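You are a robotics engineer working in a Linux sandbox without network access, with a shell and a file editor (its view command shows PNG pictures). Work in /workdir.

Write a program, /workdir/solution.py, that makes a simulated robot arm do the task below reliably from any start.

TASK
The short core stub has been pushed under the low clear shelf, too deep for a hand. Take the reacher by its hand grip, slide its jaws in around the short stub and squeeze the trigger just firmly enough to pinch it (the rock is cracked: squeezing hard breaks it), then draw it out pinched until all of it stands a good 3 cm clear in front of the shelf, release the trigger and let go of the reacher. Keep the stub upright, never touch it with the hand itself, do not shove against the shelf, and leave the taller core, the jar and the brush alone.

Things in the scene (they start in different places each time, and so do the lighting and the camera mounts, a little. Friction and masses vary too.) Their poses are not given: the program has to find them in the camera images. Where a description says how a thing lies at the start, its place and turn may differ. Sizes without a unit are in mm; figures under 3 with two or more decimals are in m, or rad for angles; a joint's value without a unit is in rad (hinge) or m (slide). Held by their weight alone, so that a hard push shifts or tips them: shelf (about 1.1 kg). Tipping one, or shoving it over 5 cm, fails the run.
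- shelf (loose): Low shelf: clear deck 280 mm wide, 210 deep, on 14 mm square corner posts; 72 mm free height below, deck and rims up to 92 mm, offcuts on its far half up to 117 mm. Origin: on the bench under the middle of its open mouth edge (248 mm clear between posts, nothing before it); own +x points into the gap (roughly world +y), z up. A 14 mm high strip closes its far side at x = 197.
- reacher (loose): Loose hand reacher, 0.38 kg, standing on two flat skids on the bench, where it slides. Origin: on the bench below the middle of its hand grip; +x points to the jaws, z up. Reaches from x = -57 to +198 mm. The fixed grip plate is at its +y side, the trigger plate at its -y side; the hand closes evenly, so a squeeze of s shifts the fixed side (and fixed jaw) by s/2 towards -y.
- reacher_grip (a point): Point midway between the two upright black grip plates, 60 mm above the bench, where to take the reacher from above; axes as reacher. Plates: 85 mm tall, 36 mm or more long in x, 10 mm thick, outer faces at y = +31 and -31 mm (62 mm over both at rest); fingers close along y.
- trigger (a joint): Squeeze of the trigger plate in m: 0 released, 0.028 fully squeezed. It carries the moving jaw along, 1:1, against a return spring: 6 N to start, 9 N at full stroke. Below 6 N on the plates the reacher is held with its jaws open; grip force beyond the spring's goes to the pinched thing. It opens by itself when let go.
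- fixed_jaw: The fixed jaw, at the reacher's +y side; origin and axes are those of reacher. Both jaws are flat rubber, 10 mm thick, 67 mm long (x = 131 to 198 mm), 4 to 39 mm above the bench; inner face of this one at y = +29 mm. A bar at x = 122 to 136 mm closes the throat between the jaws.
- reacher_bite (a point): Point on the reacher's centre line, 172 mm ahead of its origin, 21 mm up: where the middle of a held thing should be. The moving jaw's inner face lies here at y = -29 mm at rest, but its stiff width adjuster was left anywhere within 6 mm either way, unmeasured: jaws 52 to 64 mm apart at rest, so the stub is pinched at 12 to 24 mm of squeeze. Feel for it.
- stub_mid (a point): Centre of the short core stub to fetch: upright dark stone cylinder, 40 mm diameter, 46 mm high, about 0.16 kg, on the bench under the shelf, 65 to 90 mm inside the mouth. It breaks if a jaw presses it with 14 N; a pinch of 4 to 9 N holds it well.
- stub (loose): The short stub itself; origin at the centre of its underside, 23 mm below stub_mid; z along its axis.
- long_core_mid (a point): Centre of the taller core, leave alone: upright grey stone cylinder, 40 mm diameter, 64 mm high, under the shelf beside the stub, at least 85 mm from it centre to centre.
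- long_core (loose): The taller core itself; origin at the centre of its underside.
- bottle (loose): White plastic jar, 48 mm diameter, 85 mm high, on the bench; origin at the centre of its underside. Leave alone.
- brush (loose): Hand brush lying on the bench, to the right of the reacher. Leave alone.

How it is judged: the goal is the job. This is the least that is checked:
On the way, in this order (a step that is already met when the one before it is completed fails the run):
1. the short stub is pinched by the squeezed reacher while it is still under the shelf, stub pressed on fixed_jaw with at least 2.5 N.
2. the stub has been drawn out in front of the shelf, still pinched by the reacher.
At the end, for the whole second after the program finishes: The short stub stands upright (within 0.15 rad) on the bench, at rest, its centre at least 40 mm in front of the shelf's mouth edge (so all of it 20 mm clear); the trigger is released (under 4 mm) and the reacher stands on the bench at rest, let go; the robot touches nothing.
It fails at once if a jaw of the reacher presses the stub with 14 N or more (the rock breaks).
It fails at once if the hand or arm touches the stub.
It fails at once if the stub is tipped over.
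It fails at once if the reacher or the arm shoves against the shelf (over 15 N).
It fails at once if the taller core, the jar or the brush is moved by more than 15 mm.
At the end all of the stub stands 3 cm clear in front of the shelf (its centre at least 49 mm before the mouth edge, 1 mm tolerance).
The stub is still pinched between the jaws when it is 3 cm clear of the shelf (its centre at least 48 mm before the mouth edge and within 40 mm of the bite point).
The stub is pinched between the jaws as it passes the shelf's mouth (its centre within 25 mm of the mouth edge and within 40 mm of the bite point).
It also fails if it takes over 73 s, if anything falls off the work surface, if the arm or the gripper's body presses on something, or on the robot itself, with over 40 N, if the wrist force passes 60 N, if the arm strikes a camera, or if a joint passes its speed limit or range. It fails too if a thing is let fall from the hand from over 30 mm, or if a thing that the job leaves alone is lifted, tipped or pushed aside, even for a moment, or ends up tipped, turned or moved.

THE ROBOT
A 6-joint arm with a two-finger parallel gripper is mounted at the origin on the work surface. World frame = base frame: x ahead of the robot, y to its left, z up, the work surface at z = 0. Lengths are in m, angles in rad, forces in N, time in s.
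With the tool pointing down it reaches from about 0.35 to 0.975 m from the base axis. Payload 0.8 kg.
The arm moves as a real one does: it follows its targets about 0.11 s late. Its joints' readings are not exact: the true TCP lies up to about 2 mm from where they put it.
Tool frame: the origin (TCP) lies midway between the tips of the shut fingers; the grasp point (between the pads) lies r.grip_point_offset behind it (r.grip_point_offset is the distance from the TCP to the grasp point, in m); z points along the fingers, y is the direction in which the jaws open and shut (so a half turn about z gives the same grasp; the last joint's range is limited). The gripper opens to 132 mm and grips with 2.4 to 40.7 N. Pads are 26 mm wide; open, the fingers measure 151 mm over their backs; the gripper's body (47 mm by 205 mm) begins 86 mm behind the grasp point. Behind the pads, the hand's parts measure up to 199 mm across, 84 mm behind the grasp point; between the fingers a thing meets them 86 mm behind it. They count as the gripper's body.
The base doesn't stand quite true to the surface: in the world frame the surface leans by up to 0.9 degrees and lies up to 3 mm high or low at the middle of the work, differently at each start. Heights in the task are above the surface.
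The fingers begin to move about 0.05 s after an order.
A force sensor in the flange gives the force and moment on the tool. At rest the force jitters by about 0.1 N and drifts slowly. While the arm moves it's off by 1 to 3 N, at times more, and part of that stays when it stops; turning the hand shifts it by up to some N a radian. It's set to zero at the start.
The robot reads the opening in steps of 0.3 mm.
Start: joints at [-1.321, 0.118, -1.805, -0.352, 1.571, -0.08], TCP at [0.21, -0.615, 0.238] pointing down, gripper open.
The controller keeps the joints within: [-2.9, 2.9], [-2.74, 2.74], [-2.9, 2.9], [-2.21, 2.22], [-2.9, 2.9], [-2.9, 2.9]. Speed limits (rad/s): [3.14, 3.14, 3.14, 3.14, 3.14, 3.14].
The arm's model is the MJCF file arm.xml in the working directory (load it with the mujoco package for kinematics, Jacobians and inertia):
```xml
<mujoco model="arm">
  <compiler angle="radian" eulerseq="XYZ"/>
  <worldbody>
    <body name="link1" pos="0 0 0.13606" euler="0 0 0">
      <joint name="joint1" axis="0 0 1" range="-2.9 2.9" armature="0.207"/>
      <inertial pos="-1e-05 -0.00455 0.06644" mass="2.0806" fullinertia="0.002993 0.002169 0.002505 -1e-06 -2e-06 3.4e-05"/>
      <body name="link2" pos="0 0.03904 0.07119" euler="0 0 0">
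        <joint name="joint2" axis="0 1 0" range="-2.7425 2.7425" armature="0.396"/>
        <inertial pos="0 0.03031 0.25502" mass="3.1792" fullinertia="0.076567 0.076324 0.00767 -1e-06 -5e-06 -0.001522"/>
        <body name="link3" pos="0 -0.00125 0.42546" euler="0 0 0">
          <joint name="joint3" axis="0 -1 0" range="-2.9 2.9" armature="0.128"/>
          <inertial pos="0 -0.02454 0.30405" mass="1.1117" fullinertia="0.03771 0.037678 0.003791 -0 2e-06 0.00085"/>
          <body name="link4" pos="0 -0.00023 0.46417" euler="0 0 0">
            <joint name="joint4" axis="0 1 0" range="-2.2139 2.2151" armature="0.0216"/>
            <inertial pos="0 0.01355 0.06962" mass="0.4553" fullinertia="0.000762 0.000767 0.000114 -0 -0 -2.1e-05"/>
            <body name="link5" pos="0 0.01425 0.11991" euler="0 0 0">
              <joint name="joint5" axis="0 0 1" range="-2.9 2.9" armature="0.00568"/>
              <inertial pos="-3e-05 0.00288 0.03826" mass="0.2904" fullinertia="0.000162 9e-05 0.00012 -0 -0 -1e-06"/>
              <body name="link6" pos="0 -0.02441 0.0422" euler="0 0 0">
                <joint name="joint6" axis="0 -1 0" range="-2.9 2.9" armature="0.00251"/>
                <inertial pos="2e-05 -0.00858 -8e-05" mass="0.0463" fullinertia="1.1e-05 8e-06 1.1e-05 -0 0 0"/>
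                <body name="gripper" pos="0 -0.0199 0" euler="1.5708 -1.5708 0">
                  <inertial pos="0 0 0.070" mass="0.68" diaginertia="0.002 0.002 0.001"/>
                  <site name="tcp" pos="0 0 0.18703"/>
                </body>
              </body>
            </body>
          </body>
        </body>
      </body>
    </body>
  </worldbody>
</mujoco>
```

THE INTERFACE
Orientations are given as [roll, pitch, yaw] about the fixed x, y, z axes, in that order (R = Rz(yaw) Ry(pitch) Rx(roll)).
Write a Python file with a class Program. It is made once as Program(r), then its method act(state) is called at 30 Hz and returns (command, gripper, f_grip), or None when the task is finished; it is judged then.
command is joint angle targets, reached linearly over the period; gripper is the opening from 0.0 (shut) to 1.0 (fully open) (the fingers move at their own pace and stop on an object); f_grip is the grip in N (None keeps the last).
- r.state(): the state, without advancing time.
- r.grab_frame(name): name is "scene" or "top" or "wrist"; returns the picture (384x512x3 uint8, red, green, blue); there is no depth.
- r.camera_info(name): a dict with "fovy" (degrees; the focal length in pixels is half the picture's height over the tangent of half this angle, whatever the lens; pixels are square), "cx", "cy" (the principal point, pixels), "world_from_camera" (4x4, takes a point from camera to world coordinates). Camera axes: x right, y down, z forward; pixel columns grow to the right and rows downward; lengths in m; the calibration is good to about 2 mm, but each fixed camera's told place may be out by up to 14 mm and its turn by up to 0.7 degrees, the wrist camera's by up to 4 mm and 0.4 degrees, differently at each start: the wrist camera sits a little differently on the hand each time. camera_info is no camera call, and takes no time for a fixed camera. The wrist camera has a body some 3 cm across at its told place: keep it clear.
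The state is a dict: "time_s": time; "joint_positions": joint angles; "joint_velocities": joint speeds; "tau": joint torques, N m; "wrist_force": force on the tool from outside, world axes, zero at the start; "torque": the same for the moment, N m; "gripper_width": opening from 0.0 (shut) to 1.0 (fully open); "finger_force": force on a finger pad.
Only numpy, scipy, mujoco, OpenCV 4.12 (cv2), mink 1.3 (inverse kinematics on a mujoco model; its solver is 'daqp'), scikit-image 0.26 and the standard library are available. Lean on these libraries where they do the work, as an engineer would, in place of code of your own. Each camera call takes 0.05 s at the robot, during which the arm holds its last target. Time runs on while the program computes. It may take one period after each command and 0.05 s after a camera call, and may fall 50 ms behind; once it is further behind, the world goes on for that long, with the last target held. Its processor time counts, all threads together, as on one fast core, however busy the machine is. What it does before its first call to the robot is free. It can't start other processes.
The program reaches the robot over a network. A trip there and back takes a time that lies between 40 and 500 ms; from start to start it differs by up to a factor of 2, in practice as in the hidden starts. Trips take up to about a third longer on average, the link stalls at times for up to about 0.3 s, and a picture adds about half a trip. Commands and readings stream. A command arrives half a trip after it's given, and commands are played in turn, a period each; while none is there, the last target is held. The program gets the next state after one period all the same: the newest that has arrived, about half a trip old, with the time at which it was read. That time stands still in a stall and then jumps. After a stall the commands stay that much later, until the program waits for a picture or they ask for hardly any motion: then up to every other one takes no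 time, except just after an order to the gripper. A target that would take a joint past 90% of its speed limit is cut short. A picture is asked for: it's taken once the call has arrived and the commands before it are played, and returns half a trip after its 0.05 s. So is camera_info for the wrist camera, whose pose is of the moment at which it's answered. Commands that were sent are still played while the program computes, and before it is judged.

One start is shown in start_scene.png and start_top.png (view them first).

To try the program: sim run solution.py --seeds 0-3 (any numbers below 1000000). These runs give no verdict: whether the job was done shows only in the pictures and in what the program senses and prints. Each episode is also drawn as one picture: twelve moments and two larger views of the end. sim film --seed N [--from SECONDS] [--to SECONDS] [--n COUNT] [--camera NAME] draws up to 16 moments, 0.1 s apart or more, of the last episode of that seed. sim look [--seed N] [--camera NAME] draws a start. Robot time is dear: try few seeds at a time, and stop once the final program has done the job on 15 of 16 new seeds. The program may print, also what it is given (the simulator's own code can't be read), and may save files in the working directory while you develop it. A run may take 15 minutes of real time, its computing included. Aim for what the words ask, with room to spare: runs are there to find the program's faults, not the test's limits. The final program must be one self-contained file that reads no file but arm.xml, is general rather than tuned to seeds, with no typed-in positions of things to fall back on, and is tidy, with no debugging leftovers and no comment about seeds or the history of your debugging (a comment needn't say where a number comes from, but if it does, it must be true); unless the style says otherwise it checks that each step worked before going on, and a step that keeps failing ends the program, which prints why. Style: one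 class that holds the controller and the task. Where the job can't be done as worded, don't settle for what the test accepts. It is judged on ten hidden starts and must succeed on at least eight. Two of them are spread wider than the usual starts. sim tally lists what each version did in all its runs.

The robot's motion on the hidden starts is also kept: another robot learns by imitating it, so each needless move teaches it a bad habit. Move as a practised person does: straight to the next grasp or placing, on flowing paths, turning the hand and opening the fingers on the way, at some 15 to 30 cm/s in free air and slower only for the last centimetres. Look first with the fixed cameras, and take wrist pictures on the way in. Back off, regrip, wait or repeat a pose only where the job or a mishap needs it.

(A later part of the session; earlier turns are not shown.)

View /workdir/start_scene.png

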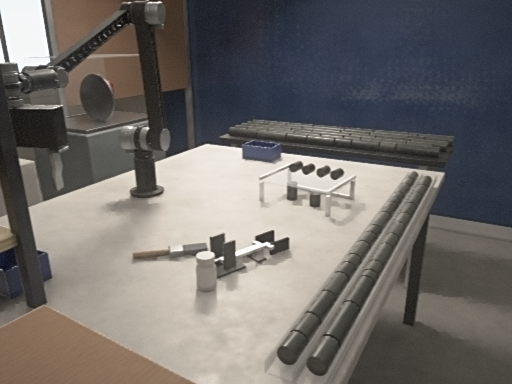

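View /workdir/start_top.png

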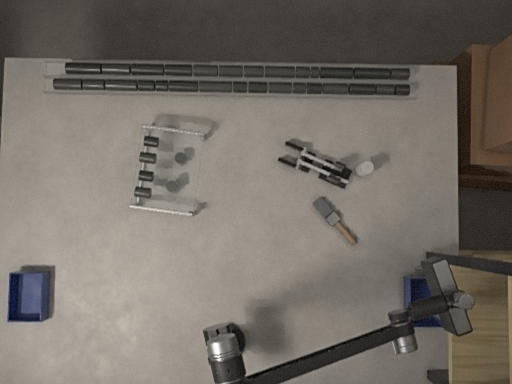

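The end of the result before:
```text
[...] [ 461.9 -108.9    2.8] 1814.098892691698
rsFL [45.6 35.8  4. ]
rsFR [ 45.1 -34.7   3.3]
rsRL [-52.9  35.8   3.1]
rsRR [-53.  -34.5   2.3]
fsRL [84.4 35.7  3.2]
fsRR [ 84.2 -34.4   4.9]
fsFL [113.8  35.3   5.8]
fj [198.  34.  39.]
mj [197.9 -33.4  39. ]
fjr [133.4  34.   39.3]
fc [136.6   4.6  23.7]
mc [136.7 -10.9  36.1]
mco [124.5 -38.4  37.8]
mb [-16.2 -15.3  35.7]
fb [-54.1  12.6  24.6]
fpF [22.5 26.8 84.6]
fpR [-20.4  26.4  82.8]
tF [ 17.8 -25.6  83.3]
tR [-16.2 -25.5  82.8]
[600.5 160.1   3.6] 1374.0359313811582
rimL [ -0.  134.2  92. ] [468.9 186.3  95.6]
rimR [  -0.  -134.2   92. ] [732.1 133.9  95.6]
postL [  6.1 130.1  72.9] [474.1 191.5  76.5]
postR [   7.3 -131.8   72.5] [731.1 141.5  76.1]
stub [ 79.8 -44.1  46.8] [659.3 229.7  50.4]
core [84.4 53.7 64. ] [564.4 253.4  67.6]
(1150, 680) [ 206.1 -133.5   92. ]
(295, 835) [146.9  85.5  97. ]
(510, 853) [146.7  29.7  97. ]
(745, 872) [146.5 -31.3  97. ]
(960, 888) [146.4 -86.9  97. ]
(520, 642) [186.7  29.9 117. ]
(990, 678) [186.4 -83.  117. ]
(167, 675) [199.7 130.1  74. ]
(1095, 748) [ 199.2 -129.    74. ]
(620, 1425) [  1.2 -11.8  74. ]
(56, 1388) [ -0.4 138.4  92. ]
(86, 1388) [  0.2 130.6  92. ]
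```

```bash
cd /workdir; cat > dev/trial.py <<'E'
import numpy as np, pickle, time, mujoco, mink
from scipy.spatial.transform import Rotation as Rot
def toolR(yaw,lean):
    return Rot.from_euler('z',yaw).as_matrix()@Rot.from_euler('y',-lean).as_matrix()@np.diag([-1.,1,-1])
class Program:
    def __init__(s,r):
        s.r=r; s.m=mujoco.MjModel.from_xml_path('arm.xml'); s.c=mink.Configuration(s.m)
        s.t=mink.FrameTask('tcp','site',1,1); s.st=r.state(); s.c.update(s.st['joint_positions']); s.g=s.run(); s.log=[]; s.pics=[]; s.f=5.
    def ik(s,p,R):
        s.t.set_target(mink.SE3.from_rotation_and_translation(mink.SO3.from_matrix(R),p+R[:,2]*.0115))
        for _ in range(3): s.c.integrate_inplace(mink.solve_ik(s.c,[s.t],1,'daqp',1e-8),1)
        return s.c.q.copy()
    def go(s,b,T):
        n=int(T*30);a=s.x;b=np.array(b)
        for k in range(1,n+1):
            u=k/n;u=u**3*(10-15*u+6*u*u);s.x=x=a+(b-a)*u
            yield s.ik(x[:3],toolR(*x[3:5]))
    def pic(s):
        yield from s.go(s.x,.3)
        im=s.r.grab_frame('wrist');c=s.r.camera_info('wrist');s.pics.append((im,c,s.r.state(),s.c.q.copy()))
    def run(s):
        T=s.c.get_transform_frame_to_world('tcp','site').as_matrix()
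        s.x=np.array([*(T[:3,3]-.0115*T[:3,2]),np.arctan2(-T[1,0],-T[0,0]),0,.132])
        L=np.radians(30);o=(.4619,-.1089);y=1.814;stub=np.array([.6593,.2297]);h=1.374;e=np.array([np.cos(h),np.sin(h)]);z=.065
        yield from s.go([*o,.15,y,L,.084],2.6);yield from s.pic()
        yield from s.go([*o,z,y,L,.084],1.);yield from s.pic()
        yield from s.go([*o,z,y,L,.056],.7);yield from s.go(s.x,.3);yield from s.pic()
        yield from s.go([*(stub-.3*e),z,h,L,.056],1.6);yield from s.pic()
        yield from s.go([*(stub-.24*e),z,h,L,.056],.8);yield from s.pic()
        yield from s.go([*(stub-.172*e),z,h,L,.056],1);yield from s.pic()
        s.x[5]=.062;s.f=13.5
        yield from s.go([*s.x[:5],.03],2);yield from s.go(s.x,.3);yield from s.pic()
        yield from s.go([*(stub-.322*e),z,h,L,.03],1.5);yield from s.pic()
        yield from s.go([*s.x[:5],.084],1.5);yield from s.pic()
        yield from s.go([*s.x[:2],.15,*s.x[3:]],1.);yield from s.pic()
        pickle.dump((s.pics,s.log),open('data/trial.pkl','wb'))
    def act(s,st):
        s.st=st;q=next(s.g,None)
        s.log.append((st,q,s.x.copy(),s.f))
        return None if q is None else (q,s.x[5]/.132,s.f)
E
sim run dev/trial.py --seeds 0; python - <<'E'
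import pickle,cv2,numpy as np,mujoco
np.set_printoptions(precision=2,suppress=True,linewidth=160)
P,L=pickle.load(open('data/trial.pkl','rb'))
for st,q,x,f in L[100::4]: print('%.2f'%st['time_s'],x[:3]*1000,'%.1f %.1f'%(x[5]*1000,f),'w %.1f ff %.2f'%(st['gripper_width']*132,st['finger_force']),st['wrist_force'],st['torque'])
I=[p[0][::-1,::-1,::-1] for p in P]+[P[0][0]*0]*2
cv2.imwrite('pics/a.png',np.vstack([np.hstack(I[k*3:k*3+3]) for k in range(4)]))
E
```

View /workdir/pics/a.png

```text
seed 0: ran (22.77 s)
  peaks (forces smoothed over 0.04 s; joint_speed as a share of its limit): {'wrist_N': 10.07, 'joint_speed': 0.24}
seed 0 drawn, picture: /workdir/pics/film_3_0.png
1 run
3.67 [ 461.9 -108.9  112.8] 84.0 5.0 w 83.9 ff 0.00 [ 0.6  -0.62  3.61] [-0.2  -0.1  -0.03]
3.81 [ 461.9  -108.9    91.98] 84.0 5.0 w 83.9 ff 0.00 [ 0.89 -0.74  3.19] [-0.22 -0.12 -0.01]
3.93 [ 461.9  -108.9    75.36] 84.0 5.0 w 83.9 ff 0.00 [ 0.03 -0.    2.78] [-0.21 -0.1  -0.02]
4.08 [ 461.9  -108.9    66.63] 84.0 5.0 w 83.9 ff 0.00 [ 1.03 -0.8   3.78] [-0.23 -0.11 -0.02]
4.20 [ 461.9 -108.9   65. ] 84.0 5.0 w 83.9 ff 0.00 [ 1.03 -0.8   3.56] [-0.23 -0.12 -0.01]
4.33 [ 461.9 -108.9   65. ] 84.0 5.0 w 83.9 ff 0.00 [ 0.3  -0.44  2.86] [-0.24 -0.1  -0.01]
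4.47 [ 461.9 -108.9   65. ] 84.0 5.0 w 83.9 ff 0.00 [ 0.47 -0.36  2.81] [-0.22 -0.1  -0.02]
5.01 [ 461.9 -108.9   65. ] 83.3 5.0 w 83.9 ff 0.00 [ 0.64 -0.62  3.24] [-0.23 -0.11 -0.02]
5.15 [ 461.9 -108.9   65. ] 78.1 5.0 w 83.9 ff 0.00 [ 0.21 -0.59  3.08] [-0.22 -0.11 -0.  ]
5.28 [ 461.9 -108.9   65. ] 68.8 5.0 w 83.3 ff 0.00 [ 0.42 -0.79  3.27] [-0.22 -0.09 -0.01]
5.40 [ 461.9 -108.9   65. ] 60.1 5.0 w 78.6 ff 0.00 [ 0.48 -0.43  3.17] [-0.23 -0.1  -0.02]
5.55 [ 461.9 -108.9   65. ] 56.2 5.0 w 68.9 ff 0.00 [ 0.64 -0.68  3.64] [-0.22 -0.1  -0.  ]
5.68 [ 461.9 -108.9   65. ] 56.0 5.0 w 61.8 ff 5.00 [ 0.79 -0.55  3.4 ] [-0.24 -0.06  0.  ]
5.82 [ 461.9 -108.9   65. ] 56.0 5.0 w 61.8 ff 5.00 [ 0.59 -0.59  3.6 ] [-0.2  -0.03  0.03]
5.94 [ 461.9 -108.9   65. ] 56.0 5.0 w 61.8 ff 5.00 [ 0.44 -0.66  3.52] [-0.2  -0.03  0.03]
6.08 [ 461.9 -108.9   65. ] 56.0 5.0 w 61.8 ff 5.00 [ 0.41 -0.59  3.51] [-0.21 -0.01  0.03]
6.22 [ 461.9 -108.9   65. ] 56.0 5.0 w 61.8 ff 5.00 [ 0.27 -0.73  3.64] [-0.2  -0.01  0.04]
6.76 [ 462.61 -108.67   65.  ] 56.0 5.0 w 61.8 ff 4.99 [ 0.39 -0.65  3.76] [-0.19 -0.01  0.02]
6.89 [ 466.82 -107.32   65.  ] 56.0 5.0 w 61.8 ff 5.00 [ 0.46 -0.82  3.9 ] [-0.2  -0.03  0.03]
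7.02 [ 476.26 -104.3    65.  ] 56.0 5.0 w 61.8 ff 4.99 [-1.86 -0.45  7.53] [0.18 0.47 0.26]
7.16 [491.02 -99.58  65.  ] 56.0 5.0 w 61.8 ff 5.00 [-1.99 -0.15 11.88] [0.39 0.71 0.36]
7.29 [509.99 -93.51  65.  ] 56.0 5.0 w 61.8 ff 5.00 [-2.8  -1.07 11.85] [0.54 0.71 0.35]
7.42 [531.27 -86.7   65.  ] 56.0 5.0 w 61.8 ff 5.01 [-2.74 -1.69 11.63] [0.37 0.69 0.37]
7.56 [552.55 -79.9   65.  ] 56.0 5.0 w 61.8 ff 5.01 [-1.23 -1.56 11.19] [0.37 0.69 0.4 ]
7.69 [571.52 -73.83  65.  ] 56.0 5.0 w 61.8 ff 5.01 [-1.44 -1.77 11.15] [0.29 0.59 0.35]
7.83 [586.28 -69.1   65.  ] 56.0 5.0 w 61.8 ff 5.01 [ 0.05 -1.72  9.59] [0.21 0.46 0.28]
7.96 [595.72 -66.08  65.  ] 56.0 5.0 w 61.8 ff 5.01 [ 0.11 -2.37  9.65] [0.17 0.39 0.26]
8.09 [599.94 -64.74  65.  ] 56.0 5.0 w 61.8 ff 5.01 [ 0.46 -2.29 10.08] [0.16 0.35 0.23]
8.22 [600.64 -64.51  65.  ] 56.0 5.0 w 61.8 ff 5.01 [ 0.53 -2.72 10.1 ] [0.15 0.35 0.23]
8.36 [600.64 -64.51  65.  ] 56.0 5.0 w 61.8 ff 5.01 [ 0.72 -3.66  9.73] [0.15 0.33 0.23]
8.49 [600.64 -64.51  65.  ] 56.0 5.0 w 61.8 ff 5.01 [ 0.75 -3.08  9.7 ] [0.15 0.37 0.26]
9.05 [600.83 -63.56  65.  ] 56.0 5.0 w 61.8 ff 5.01 [ 0.61 -3.12  9.65] [0.17 0.38 0.26]
9.19 [602.43 -55.55  65.  ] 56.0 5.0 w 61.8 ff 5.01 [ 0.47 -3.14  9.84] [0.17 0.38 0.27]
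9.32 [605.59 -39.66  65.  ] 56.0 5.0 w 61.8 ff 5.01 [ 0.68 -3.7   9.43] [0.11 0.38 0.24]
9.45 [609.14 -21.86  65.  ] 56.0 5.0 w 61.8 ff 5.00 [ 2.52 -5.18  7.06] [-0.32 -0.03 -0.06]
9.59 [611.62  -9.46  65.  ] 56.0 5.0 w 61.8 ff 4.99 [ 4.5  -3.84  5.08] [-0.38 -0.19 -0.12]
9.72 [612.37  -5.71  65.  ] 56.0 5.0 w 61.8 ff 5.00 [ 2.62 -3.42  3.51] [-0.38 -0.03 -0.06]
9.85 [612.37  -5.67  65.  ] 56.0 5.0 w 61.8 ff 5.00 [ 3.81 -3.85  3.54] [-0.53 -0.12 -0.12]
9.99 [612.37  -5.67  65.  ] 56.0 5.0 w 61.8 ff 5.00 [ 2.87 -2.29  2.99] [-0.41 -0.09 -0.09]
10.53 [612.41  -5.49  65.  ] 56.0 5.0 w 61.8 ff 5.00 [ 3.16 -0.86  3.6 ] [-0.12 -0.04 -0.02]
10.66 [613.14  -1.8   65.  ] 56.0 5.0 w 61.8 ff 5.00 [ 3.71 -1.1   3.85] [-0.06 -0.07 -0.03]
10.79 [615.16   8.33  65.  ] 56.0 5.0 w 61.8 ff 5.00 [ 2.81 -0.89  4.19] [0.03 0.01 0.  ]
10.93 [618.19  23.52  65.  ] 56.0 5.0 w 61.8 ff 5.01 [ 1.42 -2.29  5.31] [0.02 0.36 0.19]
11.06 [621.45  39.85  65.  ] 56.0 5.0 w 61.8 ff 5.01 [ 0.81 -4.02  7.27] [0.02 0.54 0.28]
11.18 [624.05  52.89  65.  ] 56.0 5.0 w 61.8 ff 5.00 [ 1.94 -3.44  4.88] [-0.34  0.   -0.06]
11.32 [625.41  59.74  65.  ] 56.0 5.0 w 61.8 ff 5.00 [ 1.94 -4.81  7.03] [-0.3  -0.04 -0.08]
11.46 [625.67  61.02  65.  ] 56.0 5.0 w 61.8 ff 5.00 [ 3.34 -4.32  7.7 ] [-0.17 -0.07 -0.07]
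11.59 [625.67  61.02  65.  ] 56.0 5.0 w 61.8 ff 4.99 [ 2.73 -3.9   8.21] [-0.22 -0.09 -0.05]
11.72 [625.67  61.02  65.  ] 56.0 5.0 w 61.8 ff 5.00 [ 2.13 -4.51  8.66] [-0.17  0.04  0.01]
12.28 [625.67  61.02  65.  ] 62.0 13.5 w 61.8 ff 5.00 [ 2.15 -4.68  8.51] [-0.15  0.06  0.04]
12.41 [625.67  61.02  65.  ] 61.6 13.5 w 58.6 ff 5.82 [ 1.77 -3.04  7.26] [-0.09 -0.03 -0.02]
12.54 [625.67  61.02  65.  ] 60.5 13.5 w 61.8 ff 4.97 [ 4.85 -2.72  5.77] [-0.13 -0.43 -0.24]
12.68 [625.67  61.02  65.  ] 58.7 13.5 w 61.8 ff 6.29 [ 3.48 -3.03  7.19] [-0.04 -0.24 -0.14]
12.81 [625.67  61.02  65.  ] 56.1 13.5 w 60.6 ff 7.49 [ 1.64 -2.79  9.16] [0.09 0.16 0.12]
12.94 [625.67  61.02  65.  ] 52.8 13.5 w 58.8 ff 7.88 [ 0.95 -3.32  9.58] [0.09 0.31 0.21]
13.07 [625.67  61.02  65.  ] 49.0 13.5 w 56.2 ff 8.21 [ 1.28 -2.83  9.09] [0.09 0.32 0.2 ]
13.21 [625.67  61.02  65.  ] 45.0 13.5 w 53.0 ff 8.58 [ 1.93 -2.65  8.44] [0.05 0.11 0.08]
13.34 [625.67  61.02  65.  ] 41.1 13.5 w 49.1 ff 9.13 [ 1.6  -2.52  8.02] [0.05 0.02 0.04]
13.47 [625.67  61.02  65.  ] 37.5 13.5 w 45.3 ff 9.57 [ 1.33 -2.2   8.03] [0.09 0.04 0.05]
13.61 [625.67  61.02  65.  ] 34.5 13.5 w 43.8 ff 13.47 [ 0.79 -2.4   8.34] [0.18 0.11 0.17]
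13.74 [625.67  61.02  65.  ] 32.3 13.5 w 43.8 ff 13.47 [ 0.99 -2.63  8.25] [0.17 0.09 0.17]
13.88 [625.67  61.02  65.  ] 30.9 13.5 w 43.8 ff 13.47 [ 0.51 -2.58  8.54] [0.2  0.14 0.21]
14.01 [625.67  61.02  65.  ] 30.2 13.5 w 43.8 ff 13.47 [ 0.43 -2.51  8.48] [0.19 0.12 0.22]
14.14 [625.67  61.02  65.  ] 30.0 13.5 w 43.8 ff 13.47 [ 0.66 -2.54  8.14] [0.19 0.14 0.21]
14.28 [625.67  61.02  65.  ] 30.0 13.5 w 43.8 ff 13.47 [ 0.62 -2.56  8.43] [0.2  0.13 0.21]
14.40 [625.67  61.02  65.  ] 30.0 13.5 w 43.8 ff 13.47 [ 0.72 -2.55  8.22] [0.2  0.12 0.21]
14.54 [625.67  61.02  65.  ] 30.0 13.5 w 43.8 ff 13.47 [ 0.59 -2.61  8.35] [0.19 0.12 0.21]
14.67 [625.67  61.02  65.  ] 30.0 13.5 w 43.8 ff 13.47 [ 0.6  -2.67  8.49] [0.21 0.13 0.21]
14.81 [625.67  61.    65.  ] 30.0 13.5 w 43.8 ff 13.47 [ 0.78 -2.47  8.36] [0.21 0.12 0.2 ]
15.36 [625.33  59.32  65.  ] 30.0 13.5 w 43.8 ff 13.47 [ 0.62 -2.64  8.36] [0.2  0.13 0.21]
15.50 [623.97  52.5   65.  ] 30.0 13.5 w 43.8 ff 13.47 [ 0.72 -2.71  8.23] [0.2  0.13 0.21]
15.63 [621.31  39.15  65.  ] 30.0 13.5 w 43.8 ff 13.47 [ 1.45 -2.4   7.97] [ 0.18 -0.04  0.08]
15.77 [617.46  19.86  65.  ] 30.0 13.5 w 43.8 ff 13.49 [3.42 1.26 7.89] [ 0.47 -0.17  0.03]
15.90 [612.83  -3.37  65.  ] 30.0 13.5 w 43.8 ff 13.49 [4.01 1.37 6.27] [ 0.65 -0.24 -0.01]
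16.03 [607.97 -27.73  65.  ] 30.0 13.5 w 43.8 ff 13.50 [4.57 0.07 5.7 ] [ 0.49 -0.26 -0.08]
16.17 [603.49 -50.21  65.  ] 30.0 13.5 w 43.8 ff 13.50 [3.77 0.27 5.3 ] [ 0.47 -0.23 -0.05]
16.30 [599.91 -68.16  65.  ] 30.0 13.5 w 43.8 ff 13.50 [ 4.08 -0.68  5.78] [ 0.46 -0.24 -0.08]
16.40 [597.58 -79.87  65.  ] 30.0 13.5 w 43.8 ff 13.50 [ 3.04 -0.07  7.9 ] [ 0.49 -0.24 -0.06]
16.56 [596.52 -85.18  65.  ] 30.0 13.5 w 43.8 ff 13.50 [3.37 0.39 8.4 ] [ 0.52 -0.22 -0.04]
16.70 [596.34 -86.08  65.  ] 30.0 13.5 w 43.8 ff 13.50 [3.72 1.9  8.16] [ 0.52 -0.28 -0.08]
16.83 [596.34 -86.08  65.  ] 30.0 13.5 w 43.8 ff 13.50 [3.92 0.61 8.48] [ 0.55 -0.23 -0.06]
16.97 [596.34 -86.08  65.  ] 30.0 13.5 w 43.8 ff 13.50 [3.92 0.48 8.34] [ 0.53 -0.26 -0.08]
17.52 [596.34 -86.08  65.  ] 30.1 13.5 w 43.8 ff 13.50 [4.09 0.69 8.43] [ 0.52 -0.29 -0.1 ]
17.66 [596.34 -86.08  65.  ] 31.6 13.5 w 43.8 ff 13.50 [4.11 0.7  8.29] [ 0.5  -0.28 -0.1 ]
17.78 [596.34 -86.08  65.  ] 35.3 13.5 w 43.8 ff 13.50 [4.16 0.58 8.3 ] [ 0.51 -0.28 -0.09]
17.93 [596.34 -86.08  65.  ] 41.3 13.5 w 43.8 ff 13.50 [4.09 0.74 8.26] [ 0.51 -0.29 -0.1 ]
18.06 [596.34 -86.08  65.  ] 49.3 13.5 w 43.8 ff 13.50 [4.21 0.57 8.08] [ 0.5  -0.28 -0.1 ]
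18.19 [596.34 -86.08  65.  ] 58.1 13.5 w 43.8 ff 13.50 [4.09 0.62 8.45] [ 0.52 -0.3  -0.1 ]
18.32 [596.34 -86.08  65.  ] 66.9 13.5 w 49.4 ff 6.16 [ 5.4  -1.31  6.97] [ 0.28 -0.55 -0.27]
18.45 [596.34 -86.08  65.  ] 74.4 13.5 w 57.7 ff 5.03 [ 5.12 -1.93  6.67] [ 0.12 -0.56 -0.32]
18.58 [596.34 -86.08  65.  ] 79.9 13.5 w 66.5 ff 0.17 [ 3.2  -1.38  3.25] [-0.25 -0.14 -0.09]
18.73 [596.34 -86.08  65.  ] 83.0 13.5 w 74.1 ff 0.00 [ 3.81 -1.79  3.63] [-0.23 -0.15 -0.1 ]
18.86 [596.34 -86.08  65.  ] 84.0 13.5 w 79.7 ff 0.00 [ 3.07 -1.32  2.29] [-0.3  -0.06 -0.05]
18.99 [596.34 -86.08  65.  ] 84.0 13.5 w 83.0 ff 0.00 [ 3.19 -2.46  2.36] [-0.3  -0.08 -0.05]
19.12 [596.34 -86.08  65.  ] 84.0 13.5 w 83.9 ff 0.00 [ 3.47 -1.95  3.57] [-0.26 -0.12 -0.07]
19.26 [596.34 -86.08  65.03] 84.0 13.5 w 83.9 ff 0.00 [ 2.83 -1.9   2.61] [-0.29 -0.09 -0.06]
19.82 [596.34 -86.08  68.02] 84.0 13.5 w 83.9 ff 0.00 [ 3.25 -1.8   3.1 ] [-0.27 -0.11 -0.06]
19.95 [596.34 -86.08  78.86] 84.0 13.5 w 83.9 ff 0.00 [ 3.21 -1.92  2.9 ] [-0.28 -0.1  -0.05]
20.08 [596.34 -86.08  97.  ] 84.0 13.5 w 83.9 ff 0.00 [ 3.19 -1.66  1.79] [-0.27 -0.07 -0.05]
20.21 [596.34 -86.08 118.  ] 84.0 13.5 w 83.9 ff 0.00 [ 2.76 -2.    2.69] [-0.29 -0.08 -0.07]
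20.35 [596.34 -86.08 136.14] 84.0 13.5 w 83.9 ff 0.00 [ 2.91 -2.16  2.49] [-0.3  -0.08 -0.06]
20.48 [596.34 -86.08 146.98] 84.0 13.5 w 83.9 ff 0.00 [ 2.88 -2.13  3.03] [-0.29 -0.1  -0.08]
20.62 [596.34 -86.08 149.97] 84.0 13.5 w 83.9 ff 0.00 [ 3.8  -2.04  2.64] [-0.29 -0.09 -0.06]
20.75 [596.34 -86.08 150.  ] 84.0 13.5 w 83.9 ff 0.00 [ 2.86 -1.95  3.15] [-0.26 -0.09 -0.07]
20.88 [596.34 -86.08 150.  ] 84.0 13.5 w 83.9 ff 0.00 [ 3.38 -2.22  3.22] [-0.28 -0.08 -0.06]
```

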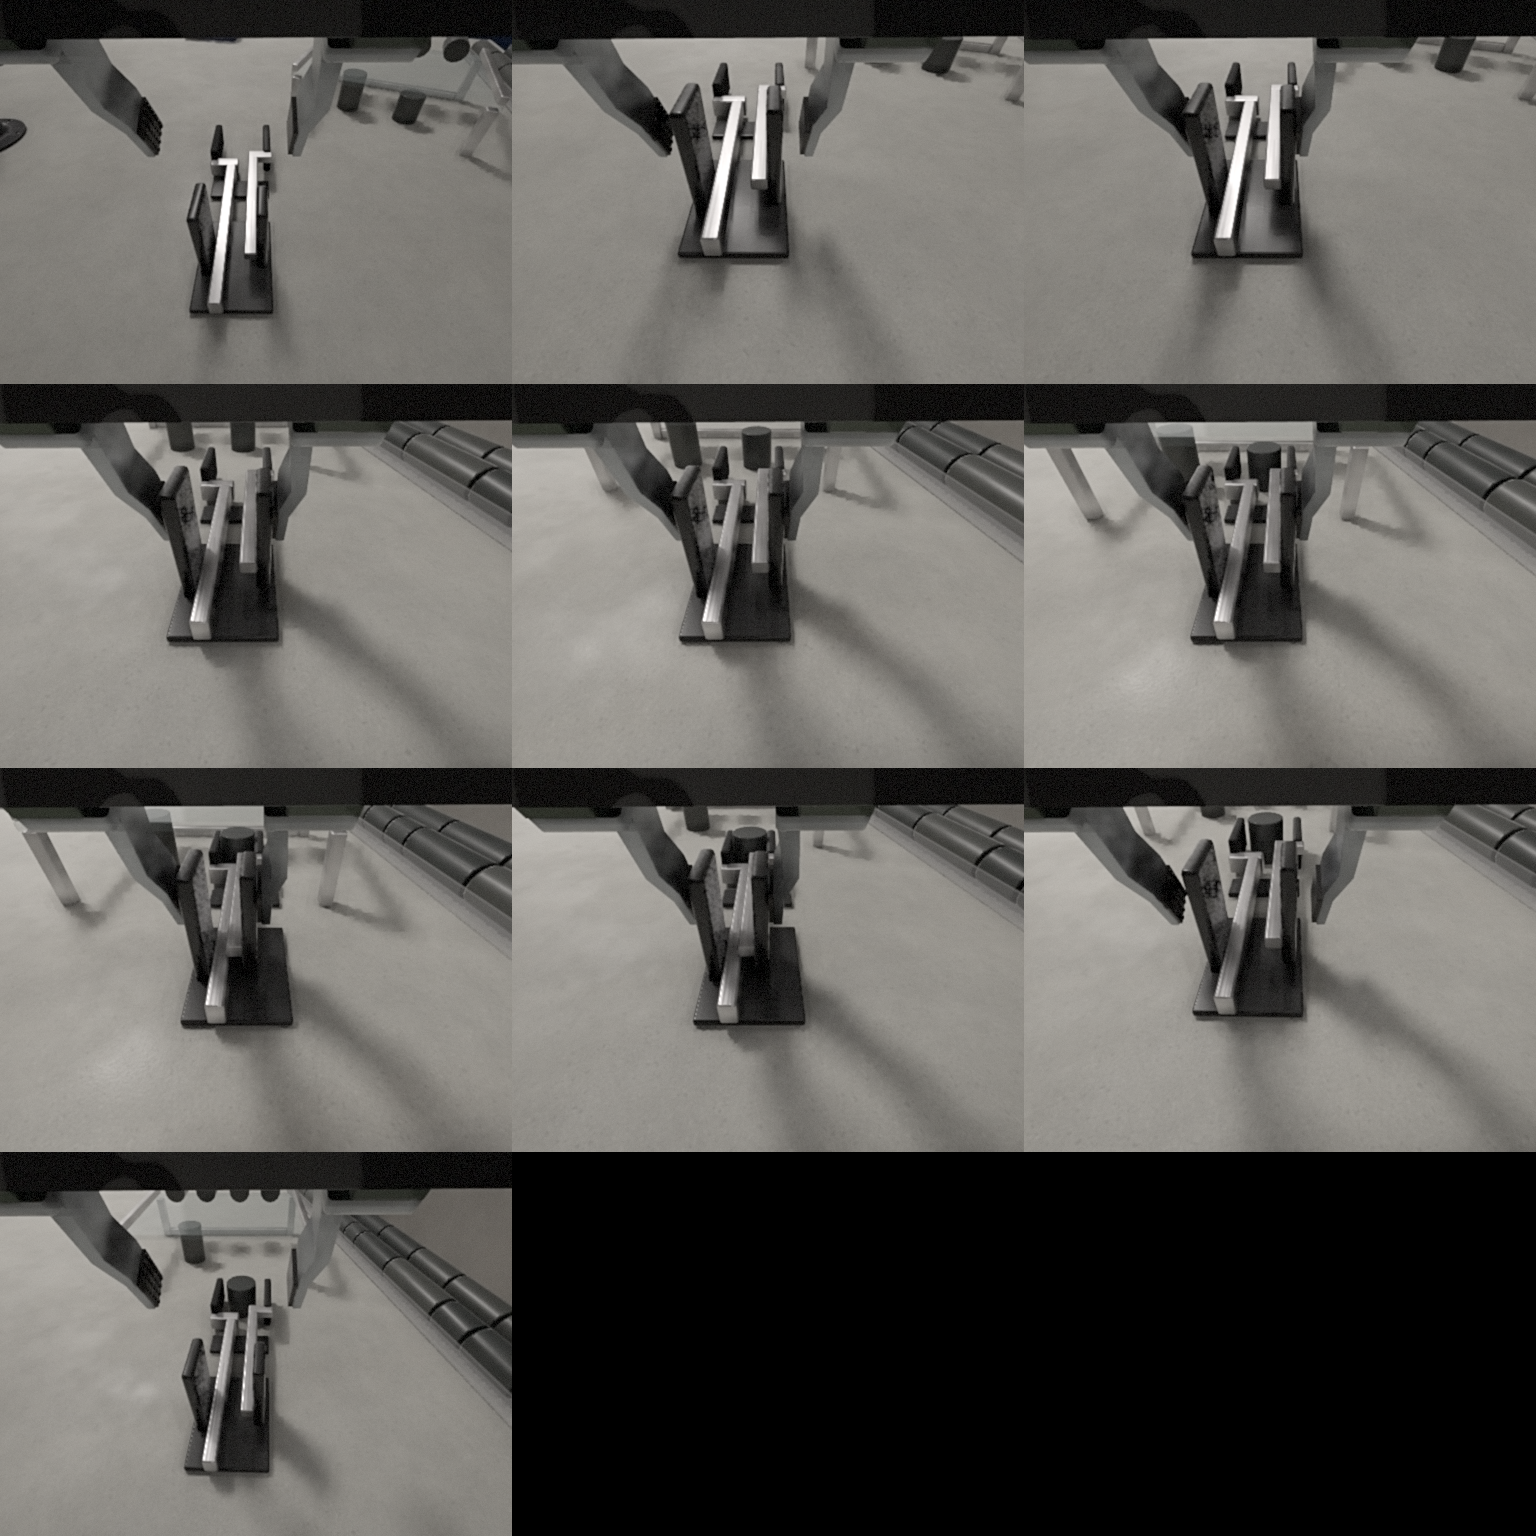

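```bash
cd /workdir; cat > dev/coarse.py <<'E'
import pickle,glob,cv2,numpy as np,time
d=pickle.load(open(glob.glob('data/probe*')[0],'rb'));ci=d['top'][1]
f=192/np.tan(np.radians(ci['fovy'])/2);T=ci['world_from_camera']
def proj(P):
    p=(P-T[:3,3])@T[:3,:3];return (p[...,:2]/p[...,2:]*f+[ci['cx'],ci['cy']]).astype(np.float32)
def rect(im,xs,ys,z,o=(0,0,0)):
    X,Y=np.meshgrid(xs,ys,indexing='ij');c,s=np.cos(o[2]),np.sin(o[2]);return cv2.remap(im,proj(np.dstack([o[0]+c*X-s*Y,o[1]+s*X+c*Y,X*0+z])),None,cv2.INTER_CUBIC,borderMode=cv2.BORDER_REPLICATE)
def match(g,z,rects,cx,half):
    xs=np.arange(.2,1.05,.004);ys=np.arange(-.65,.65,.004);I=rect(g,xs,ys,z);best=(-1,)
    a=np.arange(-half,half+1)*.004;X,Y=np.meshgrid(a,a,indexing='ij')
    for yaw in np.radians(np.arange(30,151,3)):
        c,s=np.cos(yaw),np.sin(yaw);u=c*X+s*Y+cx;v=-s*X+c*Y;t=np.zeros_like(u)
        for x0,x1,y0,y1,val in rects:
            m=np.clip(np.minimum(np.minimum(u-x0/1e3,x1/1e3-u),np.minimum(v-y0/1e3,y1/1e3-v))/.004+.5,0,1);t=t*(1-m)+val*m
        r=cv2.matchTemplate(I,t.astype(np.float32),cv2.TM_CCOEFF_NORMED);i,j=np.unravel_index(r.argmax(),r.shape)
        if r[i,j]>best[0]: best=(r[i,j],xs[i+half]-c*cx,ys[j+half]-s*cx,yaw)
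    return best
A=[];B=[]
for s in range(1,25):
    im=cv2.imread(f'looks/top_{s}.png');g=np.log(im.mean(2).astype(np.float32)+10)
    t=time.time()
    a=match(g,.02,[(-53,45,-35,35,-1),(84,114,-35,35,-1),(131,198,29,39,-1),(131,198,-39,-29,-1),(-55,130,7,18,0),(-17,130,-21,-10,0)],.07,36)
    b=match(g,.097,[(146,196,y-20,y+20,-1) for y in(-87,-30,30,87)],.17,36)
    print(s,np.round(a,3),np.round(b,3),round(time.time()-t,2))
    A.append(rect(im,np.arange(.25,-.05,-.00125),np.arange(.16,-.16,-.00125),.09,b[1:]));B.append(rect(im,np.arange(.22,-.2,-.0015),np.arange(.19,-.19,-.0015),.02,a[1:]))
for n,I in(('a',A),('b',B)): cv2.imwrite(f'pics/{n}.png',np.vstack([np.hstack(I[k*6:k*6+6]) for k in range(4)]))
E
python dev/coarse.py
```

View /workdir/pics/a.png

View /workdir/pics/b.png

View /workdir/pics/film_3_0.png

```text
1 [ 0.808  0.562 -0.341  1.257] [0.682 0.579 0.202 1.728] 0.14
2 [ 0.825  0.65  -0.193  1.885] [0.712 0.469 0.204 1.361] 0.14
3 [ 0.809  0.601 -0.28   1.466] [0.698 0.588 0.048 1.571] 0.14
4 [ 0.796  0.512 -0.28   1.518] [0.768 0.533 0.108 1.361] 0.14
5 [ 0.86   0.598 -0.202  1.309] [0.693 0.478 0.185 1.466] 0.14
6 [ 0.811  0.585 -0.102  1.361] [0.779 0.538 0.137 1.466] 0.14
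7 [ 0.798  0.429 -0.275  1.414] [0.73  0.581 0.114 1.414] 0.15
8 [ 0.871  0.402 -0.213  1.257] [0.799 0.477 0.068 1.623] 0.14
9 [ 0.867  0.484 -0.276  1.518] [0.723 0.49  0.073 1.676] 0.14
10 [ 0.806  0.486 -0.265  0.995] [0.692 0.665 0.02  1.361] 0.14
11 [ 0.84   0.42  -0.228  1.518] [0.803 0.425 0.092 1.361] 0.15
12 [ 0.822  0.424 -0.2    1.518] [0.759 0.469 0.218 1.414] 0.14
13 [ 0.882  0.552 -0.308  1.518] [0.675 0.61  0.181 1.466] 0.14
14 [ 0.745  0.653 -0.312  1.466] [0.792 0.678 0.217 1.676] 0.14
15 [ 0.783  0.64  -0.136  1.518] [0.773 0.645 0.076 1.623] 0.14
16 [ 0.821  0.603 -0.318  1.78 ] [ 0.785  0.571 -0.004  1.518] 0.13
17 [ 0.852  0.641 -0.216  1.466] [0.701 0.614 0.017 1.466] 0.13
18 [ 0.799  0.656 -0.16   1.623] [0.776 0.585 0.084 1.361] 0.14
19 [ 0.861  0.639 -0.192  1.676] [0.763 0.549 0.056 1.361] 0.13
20 [ 0.8    0.428 -0.24   1.518] [0.76  0.464 0.1   1.571] 0.13
21 [ 0.841  0.497 -0.17   1.361] [ 0.673  0.473 -0.589  1.937] 0.14
22 [ 0.833  0.562 -0.281  1.257] [0.686 0.561 0.112 1.623] 0.14
23 [ 0.767  0.505 -0.33   1.361] [0.772 0.529 0.04  1.361] 0.14
24 [ 0.924  0.442 -0.13   1.309] [0.663 0.531 0.192 1.518] 0.15
```

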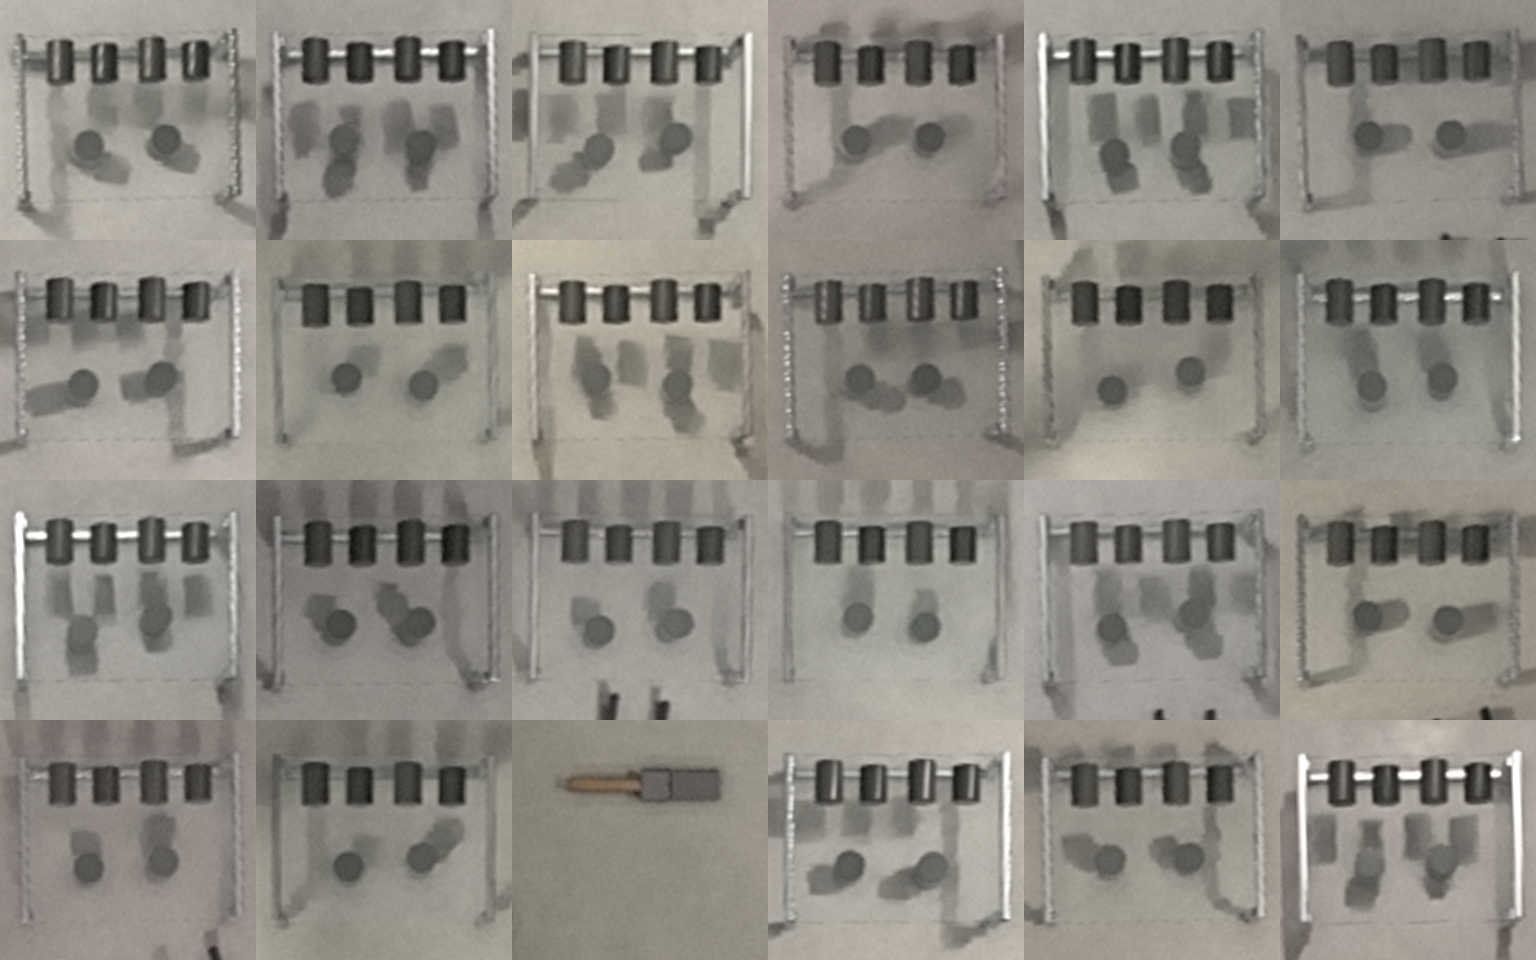

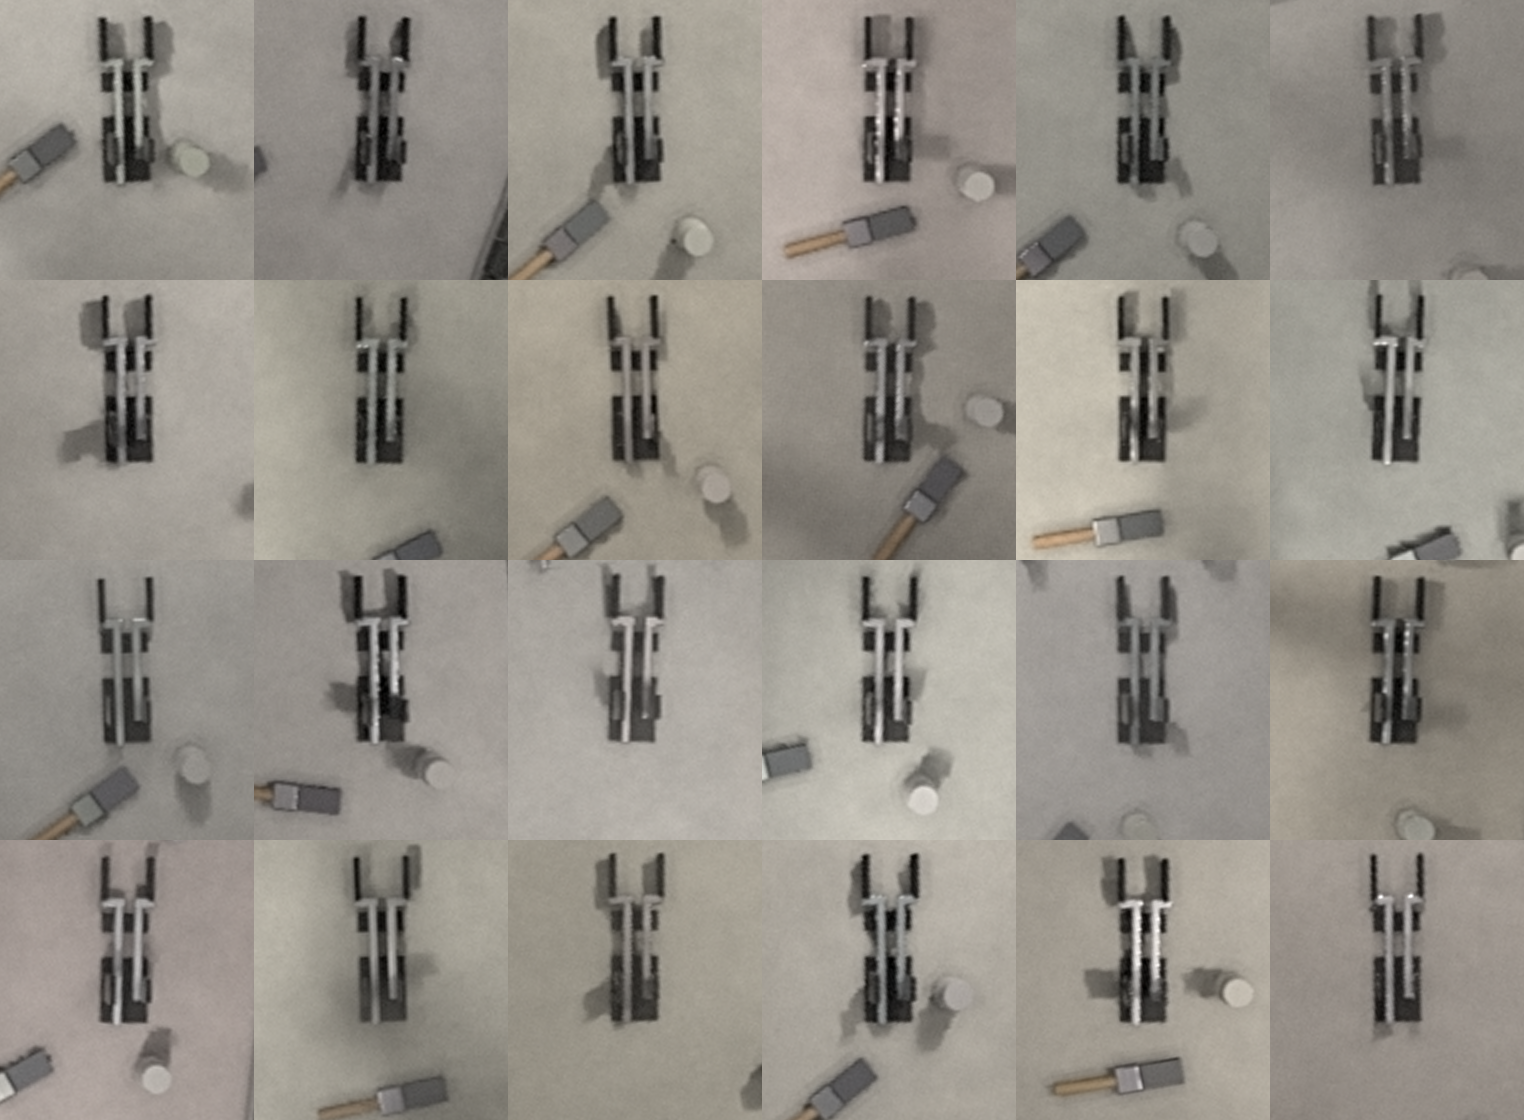

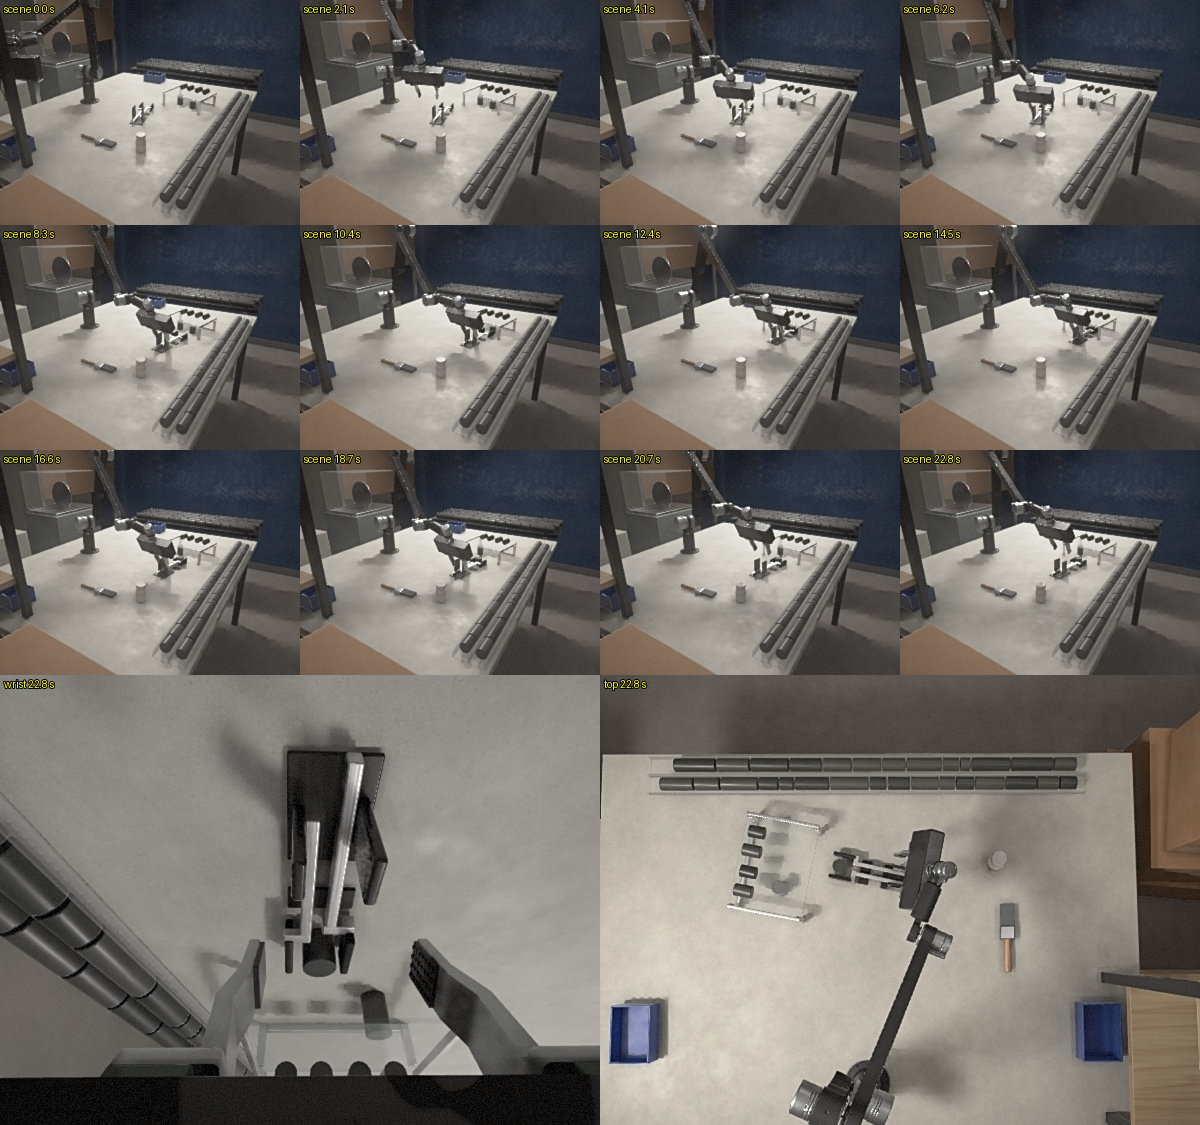

